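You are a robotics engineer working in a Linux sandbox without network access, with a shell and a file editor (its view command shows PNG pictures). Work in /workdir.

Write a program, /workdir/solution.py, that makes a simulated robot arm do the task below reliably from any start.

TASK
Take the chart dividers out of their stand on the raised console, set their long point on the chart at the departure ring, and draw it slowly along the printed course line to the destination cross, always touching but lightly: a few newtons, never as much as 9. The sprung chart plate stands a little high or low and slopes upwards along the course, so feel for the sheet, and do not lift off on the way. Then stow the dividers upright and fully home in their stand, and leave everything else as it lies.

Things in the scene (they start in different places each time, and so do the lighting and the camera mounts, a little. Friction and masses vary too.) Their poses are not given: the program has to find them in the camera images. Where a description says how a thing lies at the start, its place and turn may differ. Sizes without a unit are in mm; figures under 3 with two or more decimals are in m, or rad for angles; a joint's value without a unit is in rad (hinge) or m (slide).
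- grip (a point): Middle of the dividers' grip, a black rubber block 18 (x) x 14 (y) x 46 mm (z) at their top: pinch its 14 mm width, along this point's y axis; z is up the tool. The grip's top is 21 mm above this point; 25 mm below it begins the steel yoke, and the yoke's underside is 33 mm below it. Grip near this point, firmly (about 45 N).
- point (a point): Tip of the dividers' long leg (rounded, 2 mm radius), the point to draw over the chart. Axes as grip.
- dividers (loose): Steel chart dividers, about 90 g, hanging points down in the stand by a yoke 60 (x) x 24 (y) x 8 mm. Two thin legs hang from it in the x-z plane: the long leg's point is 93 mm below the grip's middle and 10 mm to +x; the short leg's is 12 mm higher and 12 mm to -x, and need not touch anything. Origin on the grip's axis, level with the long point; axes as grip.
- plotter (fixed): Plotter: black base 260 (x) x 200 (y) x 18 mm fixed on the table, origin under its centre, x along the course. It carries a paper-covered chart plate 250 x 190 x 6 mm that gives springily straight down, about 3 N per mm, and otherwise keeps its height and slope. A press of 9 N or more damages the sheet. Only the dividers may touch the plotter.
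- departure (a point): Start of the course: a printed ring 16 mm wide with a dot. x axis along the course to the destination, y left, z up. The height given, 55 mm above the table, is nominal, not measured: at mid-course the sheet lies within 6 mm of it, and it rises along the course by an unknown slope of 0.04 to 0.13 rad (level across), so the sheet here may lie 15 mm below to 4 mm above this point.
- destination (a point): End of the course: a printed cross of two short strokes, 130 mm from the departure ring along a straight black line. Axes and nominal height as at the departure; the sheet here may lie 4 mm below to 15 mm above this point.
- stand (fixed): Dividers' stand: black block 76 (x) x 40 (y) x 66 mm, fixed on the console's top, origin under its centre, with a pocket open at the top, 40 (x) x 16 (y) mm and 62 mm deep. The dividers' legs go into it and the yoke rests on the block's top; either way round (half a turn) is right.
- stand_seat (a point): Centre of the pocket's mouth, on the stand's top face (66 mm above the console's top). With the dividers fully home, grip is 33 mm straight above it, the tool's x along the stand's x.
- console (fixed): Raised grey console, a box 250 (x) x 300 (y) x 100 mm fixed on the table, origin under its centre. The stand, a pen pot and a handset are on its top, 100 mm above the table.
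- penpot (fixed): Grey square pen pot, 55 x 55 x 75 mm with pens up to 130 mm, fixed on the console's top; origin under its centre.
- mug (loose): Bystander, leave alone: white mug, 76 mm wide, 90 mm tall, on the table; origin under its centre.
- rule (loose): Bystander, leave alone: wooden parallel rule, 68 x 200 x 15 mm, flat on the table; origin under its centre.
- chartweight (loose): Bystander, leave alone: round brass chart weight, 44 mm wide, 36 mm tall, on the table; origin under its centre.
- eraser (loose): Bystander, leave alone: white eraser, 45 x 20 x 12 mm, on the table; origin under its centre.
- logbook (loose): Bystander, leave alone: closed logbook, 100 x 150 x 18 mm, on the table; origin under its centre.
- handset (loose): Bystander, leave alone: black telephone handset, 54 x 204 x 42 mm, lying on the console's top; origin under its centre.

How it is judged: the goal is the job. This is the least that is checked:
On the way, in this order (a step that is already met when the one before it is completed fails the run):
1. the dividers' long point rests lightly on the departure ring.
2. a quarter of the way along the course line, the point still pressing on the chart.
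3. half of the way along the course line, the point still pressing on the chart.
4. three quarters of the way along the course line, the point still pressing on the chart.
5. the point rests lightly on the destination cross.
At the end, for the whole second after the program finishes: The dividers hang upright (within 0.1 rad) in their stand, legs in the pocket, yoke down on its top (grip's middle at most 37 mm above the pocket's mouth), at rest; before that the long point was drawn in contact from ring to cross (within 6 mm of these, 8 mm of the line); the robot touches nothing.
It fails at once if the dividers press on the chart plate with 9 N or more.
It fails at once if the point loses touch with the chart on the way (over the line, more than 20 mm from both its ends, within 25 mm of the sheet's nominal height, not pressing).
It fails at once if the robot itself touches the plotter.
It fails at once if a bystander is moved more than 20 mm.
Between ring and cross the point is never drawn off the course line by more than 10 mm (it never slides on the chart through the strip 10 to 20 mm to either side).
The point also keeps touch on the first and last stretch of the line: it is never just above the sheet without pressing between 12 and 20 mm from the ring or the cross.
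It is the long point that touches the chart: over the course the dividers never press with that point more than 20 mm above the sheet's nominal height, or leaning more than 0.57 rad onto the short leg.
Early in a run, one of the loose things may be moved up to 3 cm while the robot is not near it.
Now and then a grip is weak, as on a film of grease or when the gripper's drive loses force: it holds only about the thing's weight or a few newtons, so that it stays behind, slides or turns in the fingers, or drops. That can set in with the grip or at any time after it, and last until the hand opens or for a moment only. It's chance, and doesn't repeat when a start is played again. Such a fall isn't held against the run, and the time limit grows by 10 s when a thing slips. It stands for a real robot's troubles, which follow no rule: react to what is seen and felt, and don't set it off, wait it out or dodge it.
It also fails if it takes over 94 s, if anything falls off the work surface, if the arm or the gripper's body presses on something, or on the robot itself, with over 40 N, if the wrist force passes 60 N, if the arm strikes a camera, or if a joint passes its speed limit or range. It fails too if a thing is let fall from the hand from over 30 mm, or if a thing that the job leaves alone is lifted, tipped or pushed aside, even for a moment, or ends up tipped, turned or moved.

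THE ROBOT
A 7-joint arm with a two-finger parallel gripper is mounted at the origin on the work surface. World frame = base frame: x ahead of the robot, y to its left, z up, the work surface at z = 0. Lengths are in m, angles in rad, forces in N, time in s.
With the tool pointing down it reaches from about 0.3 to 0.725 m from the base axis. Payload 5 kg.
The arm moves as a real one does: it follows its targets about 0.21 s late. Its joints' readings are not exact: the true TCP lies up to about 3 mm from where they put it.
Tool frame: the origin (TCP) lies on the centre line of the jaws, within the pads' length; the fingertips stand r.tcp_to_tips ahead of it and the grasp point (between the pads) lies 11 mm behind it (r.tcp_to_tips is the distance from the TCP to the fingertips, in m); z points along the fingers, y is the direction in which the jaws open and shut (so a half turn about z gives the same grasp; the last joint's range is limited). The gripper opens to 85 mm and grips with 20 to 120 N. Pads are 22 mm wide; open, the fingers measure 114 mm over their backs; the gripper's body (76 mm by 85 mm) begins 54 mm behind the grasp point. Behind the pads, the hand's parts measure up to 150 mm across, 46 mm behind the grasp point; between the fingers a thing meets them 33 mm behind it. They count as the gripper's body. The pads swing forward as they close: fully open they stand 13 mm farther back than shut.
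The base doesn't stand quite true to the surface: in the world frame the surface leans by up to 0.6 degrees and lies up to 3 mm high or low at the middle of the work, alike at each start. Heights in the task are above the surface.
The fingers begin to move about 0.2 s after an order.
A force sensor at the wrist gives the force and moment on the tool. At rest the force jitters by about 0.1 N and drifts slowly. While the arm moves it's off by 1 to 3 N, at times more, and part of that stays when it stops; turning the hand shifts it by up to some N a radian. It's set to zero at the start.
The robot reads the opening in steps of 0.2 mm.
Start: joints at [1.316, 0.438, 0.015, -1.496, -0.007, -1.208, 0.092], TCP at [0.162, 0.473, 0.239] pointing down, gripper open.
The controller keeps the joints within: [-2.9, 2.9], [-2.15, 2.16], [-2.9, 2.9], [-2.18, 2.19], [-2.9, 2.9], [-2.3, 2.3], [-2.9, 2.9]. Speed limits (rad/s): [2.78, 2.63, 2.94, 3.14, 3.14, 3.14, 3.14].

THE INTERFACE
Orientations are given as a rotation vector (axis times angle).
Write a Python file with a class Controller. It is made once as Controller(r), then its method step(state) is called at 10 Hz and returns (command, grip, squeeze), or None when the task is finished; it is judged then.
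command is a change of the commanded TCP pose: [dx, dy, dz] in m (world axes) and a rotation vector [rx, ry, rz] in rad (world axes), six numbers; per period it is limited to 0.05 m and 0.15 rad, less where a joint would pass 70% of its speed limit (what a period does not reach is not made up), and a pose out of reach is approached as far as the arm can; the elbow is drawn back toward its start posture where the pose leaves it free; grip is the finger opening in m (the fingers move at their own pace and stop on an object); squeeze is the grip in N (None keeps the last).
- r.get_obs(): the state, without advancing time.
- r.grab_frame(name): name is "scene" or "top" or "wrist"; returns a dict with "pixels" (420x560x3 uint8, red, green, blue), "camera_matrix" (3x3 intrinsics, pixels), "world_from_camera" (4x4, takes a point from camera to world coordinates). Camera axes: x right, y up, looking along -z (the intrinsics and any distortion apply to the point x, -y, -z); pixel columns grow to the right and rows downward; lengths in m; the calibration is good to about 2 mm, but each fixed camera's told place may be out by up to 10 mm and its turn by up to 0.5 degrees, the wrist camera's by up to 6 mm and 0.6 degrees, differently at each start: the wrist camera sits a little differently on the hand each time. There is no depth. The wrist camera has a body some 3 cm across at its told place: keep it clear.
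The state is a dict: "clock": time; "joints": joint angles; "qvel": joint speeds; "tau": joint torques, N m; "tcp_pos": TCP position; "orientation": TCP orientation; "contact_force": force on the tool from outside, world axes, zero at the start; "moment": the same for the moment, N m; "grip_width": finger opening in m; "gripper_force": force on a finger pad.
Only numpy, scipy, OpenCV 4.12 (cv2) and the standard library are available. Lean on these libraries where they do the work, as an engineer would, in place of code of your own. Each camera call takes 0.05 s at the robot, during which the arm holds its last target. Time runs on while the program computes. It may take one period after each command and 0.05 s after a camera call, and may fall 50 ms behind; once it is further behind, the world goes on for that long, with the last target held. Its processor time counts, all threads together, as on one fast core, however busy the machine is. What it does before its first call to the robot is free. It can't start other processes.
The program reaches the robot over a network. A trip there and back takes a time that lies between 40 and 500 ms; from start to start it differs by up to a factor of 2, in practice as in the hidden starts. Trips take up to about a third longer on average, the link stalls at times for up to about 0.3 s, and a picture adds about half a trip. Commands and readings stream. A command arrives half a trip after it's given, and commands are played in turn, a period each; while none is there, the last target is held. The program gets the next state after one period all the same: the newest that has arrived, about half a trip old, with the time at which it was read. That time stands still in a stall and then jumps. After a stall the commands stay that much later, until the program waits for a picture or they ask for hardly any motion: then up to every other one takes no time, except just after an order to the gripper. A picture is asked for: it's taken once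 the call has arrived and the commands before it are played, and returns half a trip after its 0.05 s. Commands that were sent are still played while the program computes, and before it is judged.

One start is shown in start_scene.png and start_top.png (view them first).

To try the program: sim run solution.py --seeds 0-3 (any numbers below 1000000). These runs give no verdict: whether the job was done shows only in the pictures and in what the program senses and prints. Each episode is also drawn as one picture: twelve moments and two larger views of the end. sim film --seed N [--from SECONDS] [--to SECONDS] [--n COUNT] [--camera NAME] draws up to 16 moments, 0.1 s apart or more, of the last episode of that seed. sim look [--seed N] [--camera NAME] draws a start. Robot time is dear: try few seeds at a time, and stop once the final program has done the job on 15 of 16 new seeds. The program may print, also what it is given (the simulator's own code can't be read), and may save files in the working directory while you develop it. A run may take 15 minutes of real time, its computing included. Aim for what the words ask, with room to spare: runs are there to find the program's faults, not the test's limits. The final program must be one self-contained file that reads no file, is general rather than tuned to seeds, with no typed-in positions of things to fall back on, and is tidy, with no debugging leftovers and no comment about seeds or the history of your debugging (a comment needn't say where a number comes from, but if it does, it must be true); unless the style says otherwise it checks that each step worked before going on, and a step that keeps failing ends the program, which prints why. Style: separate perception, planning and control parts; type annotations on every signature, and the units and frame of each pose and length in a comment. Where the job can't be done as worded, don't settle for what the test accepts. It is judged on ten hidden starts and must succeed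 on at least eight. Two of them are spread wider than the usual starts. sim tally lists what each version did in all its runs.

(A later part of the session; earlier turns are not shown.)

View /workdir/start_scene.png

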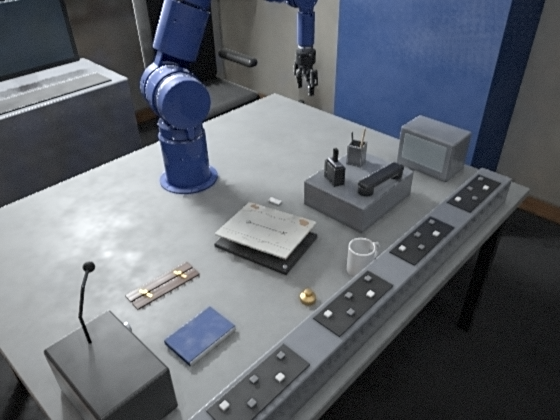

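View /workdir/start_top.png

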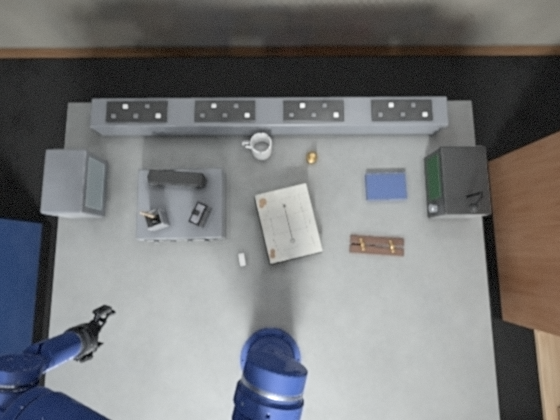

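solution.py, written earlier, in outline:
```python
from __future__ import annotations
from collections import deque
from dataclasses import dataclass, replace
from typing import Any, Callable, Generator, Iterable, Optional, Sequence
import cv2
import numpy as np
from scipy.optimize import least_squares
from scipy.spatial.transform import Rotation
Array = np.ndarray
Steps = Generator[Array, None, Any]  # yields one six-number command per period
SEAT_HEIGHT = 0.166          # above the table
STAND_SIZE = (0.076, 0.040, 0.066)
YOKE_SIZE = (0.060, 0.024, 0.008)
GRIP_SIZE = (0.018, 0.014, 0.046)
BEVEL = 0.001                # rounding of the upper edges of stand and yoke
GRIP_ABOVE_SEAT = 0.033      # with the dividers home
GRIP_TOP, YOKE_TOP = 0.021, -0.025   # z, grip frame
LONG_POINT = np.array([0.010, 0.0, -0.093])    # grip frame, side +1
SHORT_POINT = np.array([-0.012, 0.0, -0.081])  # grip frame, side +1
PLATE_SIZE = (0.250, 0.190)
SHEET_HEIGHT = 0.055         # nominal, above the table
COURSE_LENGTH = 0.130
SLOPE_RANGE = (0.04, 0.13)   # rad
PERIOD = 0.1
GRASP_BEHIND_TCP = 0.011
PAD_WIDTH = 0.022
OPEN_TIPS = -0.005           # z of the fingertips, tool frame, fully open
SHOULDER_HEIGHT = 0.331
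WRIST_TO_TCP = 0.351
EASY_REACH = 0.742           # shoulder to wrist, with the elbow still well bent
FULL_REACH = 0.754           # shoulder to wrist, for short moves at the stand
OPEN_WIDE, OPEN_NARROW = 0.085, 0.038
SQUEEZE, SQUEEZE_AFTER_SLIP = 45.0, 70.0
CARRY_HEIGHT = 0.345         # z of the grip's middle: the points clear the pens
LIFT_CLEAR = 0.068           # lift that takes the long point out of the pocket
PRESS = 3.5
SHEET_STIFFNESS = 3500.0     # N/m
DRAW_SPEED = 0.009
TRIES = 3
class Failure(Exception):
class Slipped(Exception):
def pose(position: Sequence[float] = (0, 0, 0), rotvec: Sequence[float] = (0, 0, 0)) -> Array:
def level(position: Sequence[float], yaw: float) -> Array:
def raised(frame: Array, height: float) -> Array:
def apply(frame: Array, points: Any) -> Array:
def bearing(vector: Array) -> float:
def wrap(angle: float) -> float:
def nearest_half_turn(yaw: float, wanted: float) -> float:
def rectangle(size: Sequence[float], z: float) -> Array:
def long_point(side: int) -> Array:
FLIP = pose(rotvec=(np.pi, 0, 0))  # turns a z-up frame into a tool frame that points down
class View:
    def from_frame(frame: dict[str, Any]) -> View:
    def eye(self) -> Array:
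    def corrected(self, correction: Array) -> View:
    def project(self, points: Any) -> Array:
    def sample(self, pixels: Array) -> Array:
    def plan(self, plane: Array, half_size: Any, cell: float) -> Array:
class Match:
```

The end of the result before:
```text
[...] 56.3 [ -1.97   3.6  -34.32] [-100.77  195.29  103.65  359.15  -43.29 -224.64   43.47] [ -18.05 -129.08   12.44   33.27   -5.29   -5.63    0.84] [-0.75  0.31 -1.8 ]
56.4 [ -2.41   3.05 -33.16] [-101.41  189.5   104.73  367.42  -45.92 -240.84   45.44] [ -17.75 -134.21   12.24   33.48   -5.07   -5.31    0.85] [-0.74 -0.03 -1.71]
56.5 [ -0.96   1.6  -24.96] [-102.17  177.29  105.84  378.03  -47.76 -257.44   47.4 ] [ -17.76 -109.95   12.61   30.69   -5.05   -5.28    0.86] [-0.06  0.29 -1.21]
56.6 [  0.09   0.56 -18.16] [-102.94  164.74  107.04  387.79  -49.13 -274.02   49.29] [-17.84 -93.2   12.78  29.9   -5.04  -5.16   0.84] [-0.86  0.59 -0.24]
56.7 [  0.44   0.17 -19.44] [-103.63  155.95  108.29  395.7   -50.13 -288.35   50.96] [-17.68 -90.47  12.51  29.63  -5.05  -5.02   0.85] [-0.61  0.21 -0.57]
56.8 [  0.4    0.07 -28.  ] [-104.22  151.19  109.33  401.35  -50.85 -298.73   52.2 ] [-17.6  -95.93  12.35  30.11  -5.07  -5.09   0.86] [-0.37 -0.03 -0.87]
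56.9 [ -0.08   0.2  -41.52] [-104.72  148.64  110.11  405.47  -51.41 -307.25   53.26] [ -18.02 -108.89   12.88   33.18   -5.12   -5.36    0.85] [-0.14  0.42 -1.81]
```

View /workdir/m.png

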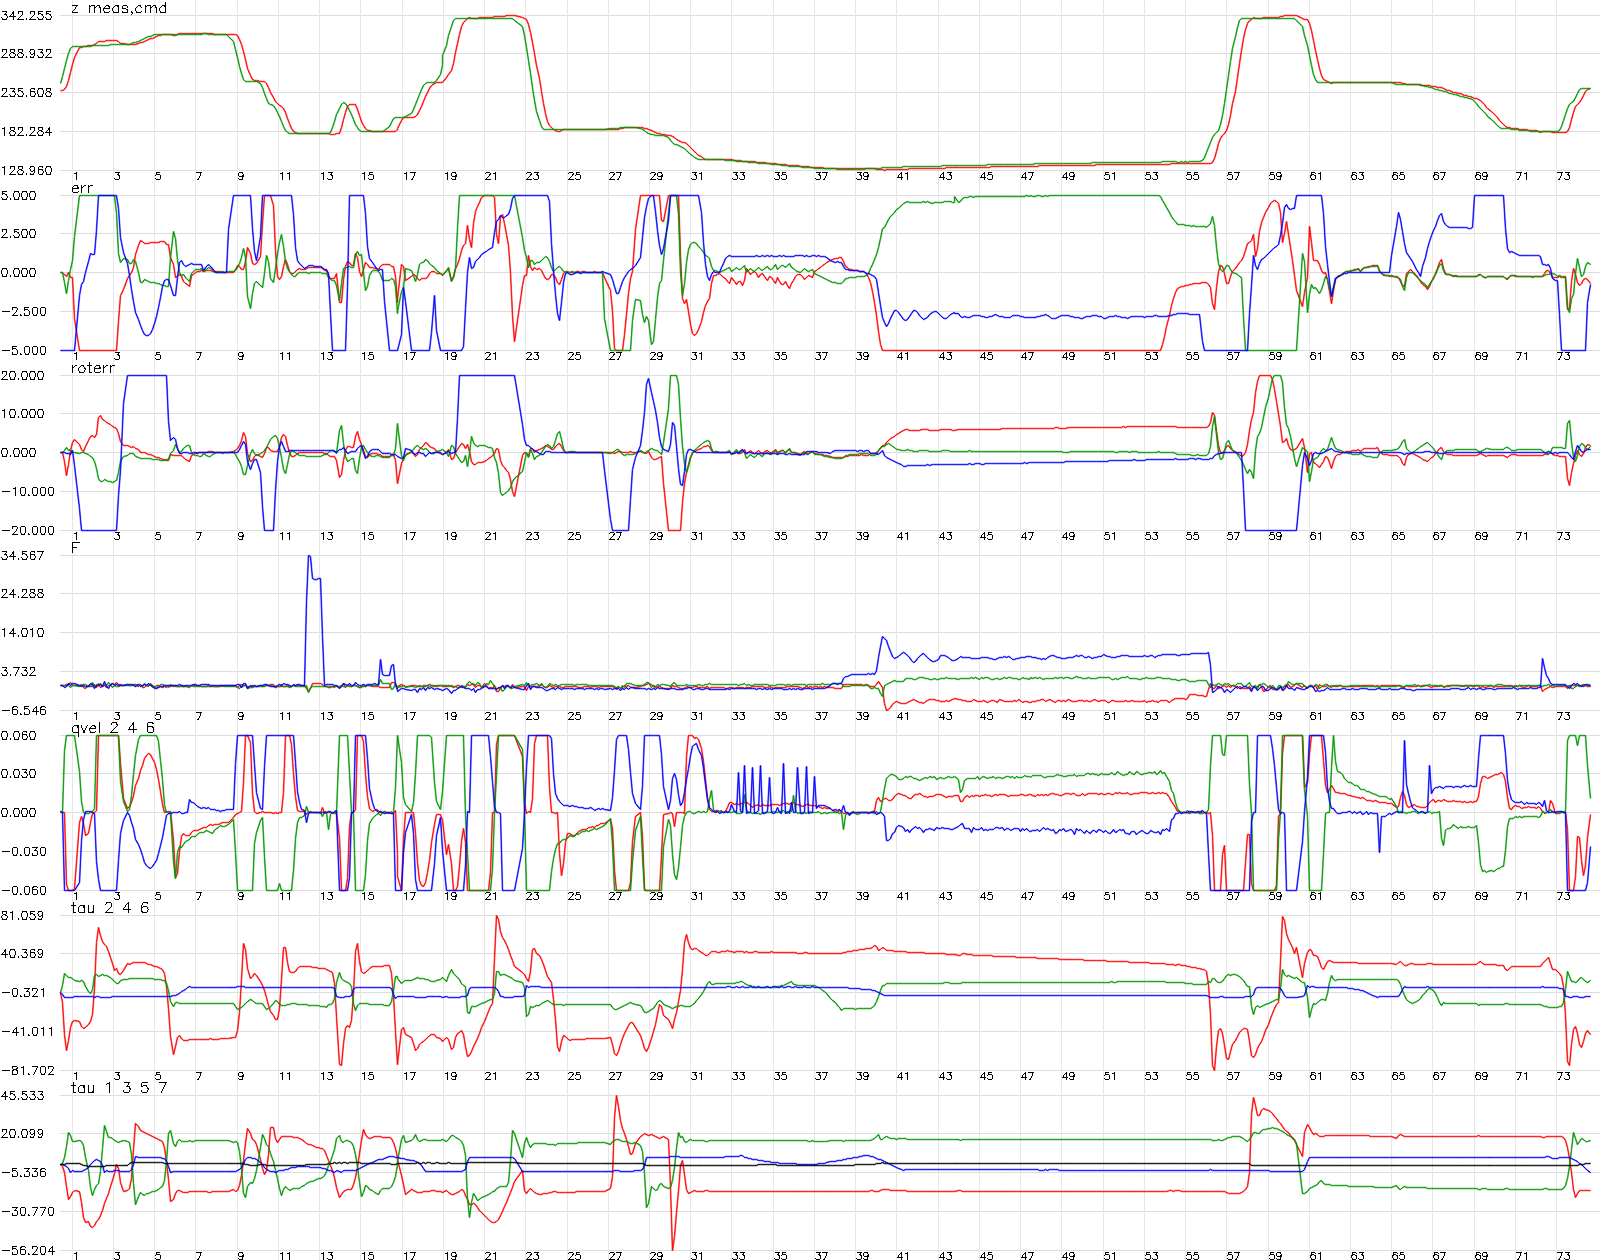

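```bash
cd /workdir; python3 - <<'E'
import sys,pickle;sys.path[:0]=['.','dev']
from solution import *
np.set_printoptions(precision=2,suppress=True,linewidth=220)
o=[]
for sd in(1,2,3):
  fr,log,ev=pickle.load(open(f'dev/logs/s{sd}.pkl','rb'));E={n:(i,r) for n,i,r in ev}
  print(sd,E['fit_stand'][1]['seat'][:3,3]*1000,'mount',E['pick_end'][1][1][:3,3]*1000,'held',E['pick_end'][1][0][:3,3]*1000,'corr',E['fit_stand'][1]['correction'][:3,3]*1000)
  for s,p in log[E['pick'][0]+12:E['pick_end'][0]-12]:
    if s['grip_width']<.0375:print(round(s['clock'],2),s['tcp_pos'][2]*1000//.1/10,s['contact_force'],round(s['grip_width']*1000,1),round(s['gripper_force'],1))
  o.append(cv2.resize((255*(fr[5][1]['pixels'][190:410,230:340,::-1]/255)**.6).astype(np.uint8),None,fx=5,fy=5,interpolation=cv2.INTER_CUBIC))
cv2.imwrite('m.png',np.hstack(o))
E
sim film --seed 2 --from 11.6 --to 13.1 --n 8 --camera wrist
```

View /workdir/m.png

```text
1 [550.97 153.2  156.84] mount [  82.36    2.89 -132.36] held [-0.13  0.   -7.8 ] corr [ 3.71 -6.29  1.55]
13.28 179.1 [-0.46  0.21  0.09] 33.3 0.0
13.38 179.1 [-2.29  1.02 11.68] 20.3 43.5
13.48 179.1 [-2.53  1.72 11.65] 20.1 43.6
13.58 179.1 [-2.59  1.71 11.63] 20.1 43.6
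13.68 179.1 [-2.45  1.76 11.57] 20.1 43.6
13.78 179.2 [-1.73  2.35  9.55] 20.1 43.7
13.88 179.0 [-0.56 -0.12  0.01] 24.8 0.0
16.38 182.1 [-0.68 -0.11 -0.02] 33.3 0.0
16.48 181.9 [-0.8  -0.19  0.06] 18.5 0.0
16.58 182.0 [-1.49  1.09 11.2 ] 13.4 44.6
16.68 182.0 [-1.42  1.05 10.97] 13.4 44.6
16.78 182.0 [-1.53  1.03 10.98] 13.4 44.6
17.02 182.0 [-1.54  1.05 10.96] 13.4 44.6
17.12 182.0 [-1.5   1.11 11.04] 13.4 44.6
17.23 182.0 [-1.53  1.05 10.94] 13.4 44.6
17.32 182.1 [0.16 0.32 0.85] 13.4 43.7
17.43 184.0 [-1.18 -0.28 -1.76] 13.4 43.7
17.52 190.4 [-0.49  0.11 -0.96] 13.4 43.8
17.62 197.1 [-0.81  0.04 -0.56] 13.4 43.7
17.73 200.5 [-0.49  0.59 -0.67] 13.4 43.7
17.82 201.1 [-0.58  0.31 -0.78] 13.4 43.8
2 [463.05 324.41 156.75] mount [  83.57   -0.39 -134.17] held [-0.4   0.   -7.78] corr [ 0.49 -6.92 -0.59]
12.25 179.0 [ 0.03 -0.28 -0.08] 30.9 0.0
12.34 179.0 [-0.79 -0.05 22.18] 17.3 11.1
12.44 179.1 [-1.62 -1.79 34.57] 13.4 60.0
12.54 179.1 [-0.76 -0.71 34.23] 13.4 60.6
12.64 179.1 [ 0.37 -0.25 28.32] 14.0 21.2
12.74 179.1 [ 0.41 -0.19 28.19] 14.0 19.8
12.84 179.1 [ 0.52 -0.23 28.19] 14.0 19.8
12.94 179.1 [ 0.4  -0.27 28.26] 14.0 19.8
13.04 179.1 [ 0.44 -0.23 28.23] 14.0 19.8
13.14 179.0 [ 0.22 -0.21 12.92] 19.8 6.2
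13.24 178.9 [-0.4  -0.36  0.07] 34.8 0.0
15.74 182.0 [-0.23 -0.13  0.17] 32.0 0.0
15.84 181.8 [-0.31 -0.11  0.16] 17.2 0.0
15.94 181.9 [-0.67  1.43  6.82] 13.4 44.3
16.04 181.9 [-0.62  0.41  2.9 ] 13.4 43.8
16.14 181.9 [-0.52  0.41  2.58] 13.4 43.8
16.37 181.9 [-0.55  0.37  2.6 ] 13.4 43.8
16.48 181.9 [ 0.73 -1.02  5.32] 13.4 44.0
16.57 181.9 [ 0.69 -0.96  5.43] 13.4 44.0
16.67 181.9 [0.39 0.53 0.26] 13.4 43.7
16.77 184.5 [-0.82 -0.69 -1.38] 13.4 43.7
16.79 186.0 [-0.44 -0.65 -1.58] 13.4 43.8
16.97 197.7 [ 0.24 -0.32 -0.75] 13.4 43.8
17.07 200.7 [-0.05 -0.11 -0.86] 13.4 43.8
17.17 201.2 [-0.7  -0.27 -1.09] 13.4 43.8
3 [502.42 271.63 158.15] mount [  78.09   -0.91 -131.25] held [ -0.23   0.   -10.78] corr [-0.01 -2.56  3.87]
12.78 180.4 [-0.17 -0.39 -0.44] 34.5 0.0
12.88 180.3 [-0.19 -0.3  -0.38] 21.0 0.0
12.97 180.3 [-0.47  0.51  3.94] 13.4 44.1
13.07 180.3 [-0.71  0.54  3.69] 13.4 44.1
13.18 180.3 [-1.28 -0.66  4.84] 13.4 44.2
13.47 180.3 [-4.13 -0.96 19.76] 13.4 46.0
13.57 180.3 [-3.76 -2.17 20.09] 13.4 46.1
13.67 180.3 [-3.02 -2.36 18.84] 13.4 46.0
13.77 180.3 [ 2.28  1.05 12.45] 13.4 45.2
13.87 181.8 [-0.41 -0.75 -2.19] 13.4 43.8
13.96 187.2 [-0.43 -0.48 -1.28] 13.4 43.8
14.07 194.8 [-0.76 -0.2  -0.84] 13.4 43.8
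14.17 198.4 [-0.25 -0.03 -1.11] 13.4 43.8
14.27 199.3 [-0.14 -0.29 -1.41] 13.4 43.8
picture: /workdir/pics/part_0_2.png
```

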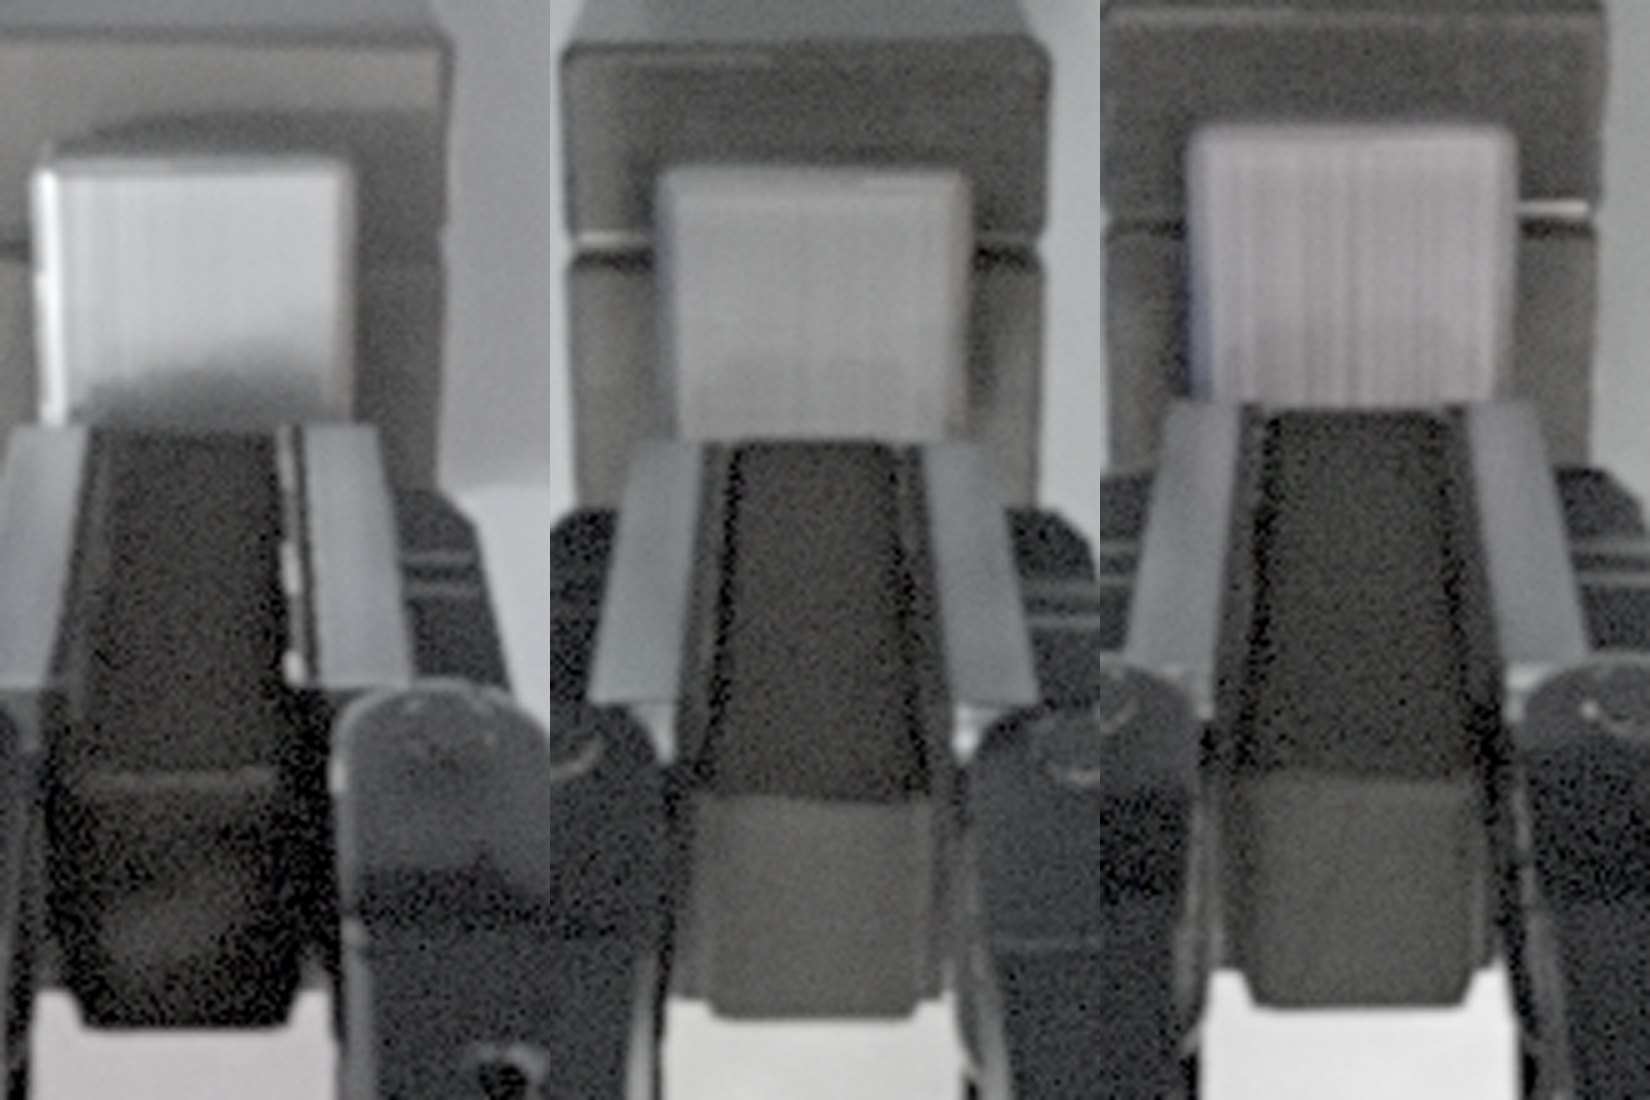

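```bash
cd /workdir; cat > dev/t4.py <<'E'
import sys,pickle;sys.path[:0]=['.','dev']
from solution import *
np.set_printoptions(precision=2,suppress=True,linewidth=220)
o=[];o2=[]
for sd in sys.argv[1:]:
  fr,log,ev=pickle.load(open(f'dev/logs/s{sd}.pkl','rb'));E={n:(i,r) for n,i,r in ev};held,mount,_=E['pick_end'][1];G=None
  for n,f,i,h in fr[5:-1]:
    v=View.from_frame(f)
    if n=='wrist':
      if G is None:G=SlipGauge(v,np.linalg.inv(held)@mount);print(sd,'bias',[float(b) for r,b in G.rows[:2]])
      c=G.read(v);p=np.exp(v.shade[:,G.column-10:G.column+11]).mean(1);s=np.gradient(np.log(p))
      print(i,c[:3,3]*1000,round(c[0,2],3),[(r,round(float(s[r]),2)) for r in range(200,415) if abs(s[r])>.09 and abs(s[r])==np.abs(s[r-2:r+3]).max()])
      if sd==sys.argv[1]:o.append(cv2.resize((255*(f['pixels'][190:415,235:335,::-1]/255)**.6).astype(np.uint8),None,fx=2.5,fy=2.5,interpolation=cv2.INTER_CUBIC))
    else:
      g=pose(log[i][0]['tcp_pos'],log[i][0]['orientation'])@held;u,w=v.project(apply(g,(0,0,-.06))).astype(int);e=View.from_frame(fr[1][1])
      a=f['pixels'][w-25:w+25,u-22:u+22,::-1];d=cv2.cvtColor(np.clip(200-(e.shade-v.shade)[w-25:w+25,u-22:u+22]*300,0,255).astype(np.uint8),cv2.COLOR_GRAY2BGR)
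      o2.append(cv2.resize(np.vstack([a,d]),None,fx=9,fy=9,interpolation=cv2.INTER_CUBIC))
cv2.imwrite('m.png',np.hstack(o));cv2.imwrite('m2.png',np.hstack(o2))
E
python3 dev/t4.py 1 2 3
```

View /workdir/m.png

View /workdir/m2.png

```text
1 bias [3.5, 3.5]
158 [0. 0. 0.] 0.0 [(212, -0.1), (221, 0.17), (225, 0.13), (264, -0.09), (276, -0.15), (344, 0.18), (348, -0.13), (395, 0.75)]
167 [0. 0. 0.] 0.0 [(225, 0.13), (264, -0.1), (276, -0.16), (344, 0.15), (348, -0.13), (395, 0.78)]
180 [0. 0. 0.] 0.008 [(216, 0.14), (225, 0.13), (263, -0.11), (276, -0.15), (344, 0.18), (348, -0.1), (395, 0.73)]
209 [0. 0. 0.] 0.0 [(276, -0.19), (363, -0.09), (395, 0.3)]
284 [0. 0. 0.] 0.024 [(217, -0.1), (224, 0.12), (277, -0.3), (351, 0.2), (395, 0.4)]
296 [0. 0. 0.] 0.024 [(217, -0.11), (224, 0.11), (276, -0.28), (351, 0.18), (395, 0.4)]
511 [0. 0. 0.] 0.0 [(208, -0.11), (211, 0.15), (224, 0.13), (264, -0.1), (276, -0.15), (344, 0.18), (347, -0.14), (395, 0.75)]
544 [0. 0. 0.] 0.0 [(216, 0.14), (225, 0.13), (264, -0.11), (276, -0.16), (344, 0.15), (348, -0.09), (395, 0.76)]
2 bias [3.5, 2.0]
153 [0. 0. 0.] 0.016 [(223, 0.22), (278, -0.38), (350, 0.17), (393, 0.39)]
162 [0. 0. 0.] 0.016 [(218, 0.2), (278, -0.37), (350, 0.17), (393, 0.39)]
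175 [0. 0. 0.] 0.016 [(218, 0.36), (278, -0.35), (349, 0.15), (393, 0.43)]
212 [0. 0. 0.] 0.0 [(211, -0.16), (214, 0.12), (219, -0.19), (226, 0.1), (277, -0.23), (394, 0.54)]
266 [0. 0. 0.] 0.0 [(223, -0.09), (273, -0.12), (277, -0.18), (394, 0.55)]
278 [0. 0. 0.] 0.0 [(224, -0.1), (277, -0.15), (394, 0.47)]
584 [0. 0. 0.] 0.0 [(213, 0.24), (277, -0.37), (350, 0.18), (393, 0.41)]
628 [0. 0. 0.] 0.016 [(218, 0.35), (278, -0.35), (350, 0.16), (393, 0.41)]
3 bias [2.5, -1.0]
122 [0. 0. 0.] 0.0 [(214, 0.19), (271, -0.35), (345, 0.12), (391, 0.52)]
131 [0. 0. 0.] 0.008 [(210, 0.21), (215, 0.12), (271, -0.41), (345, 0.14), (391, 0.55)]
144 [0. 0. 0.] 0.008 [(209, 0.45), (215, 0.11), (271, -0.38), (345, 0.13), (391, 0.54)]
175 [0. 0. 0.] 0.0 [(211, -0.1), (218, 0.12), (271, -0.27), (340, 0.12), (345, 0.12), (386, 0.1), (391, 0.48)]
225 [0. 0. 0.] -0.016 [(211, -0.14), (218, 0.12), (271, -0.26), (392, 0.56)]
238 [0. 0. 0.] -0.008 [(211, -0.17), (218, 0.13), (267, -0.11), (271, -0.27), (392, 0.67)]
541 [0. 0. 0.] 0.008 [(215, 0.1), (271, -0.42), (345, 0.12), (391, 0.84)]
564 [0. 0. 0.] 0.008 [(209, 0.45), (215, 0.09), (271, -0.4), (345, 0.16), (391, 0.58)]
```

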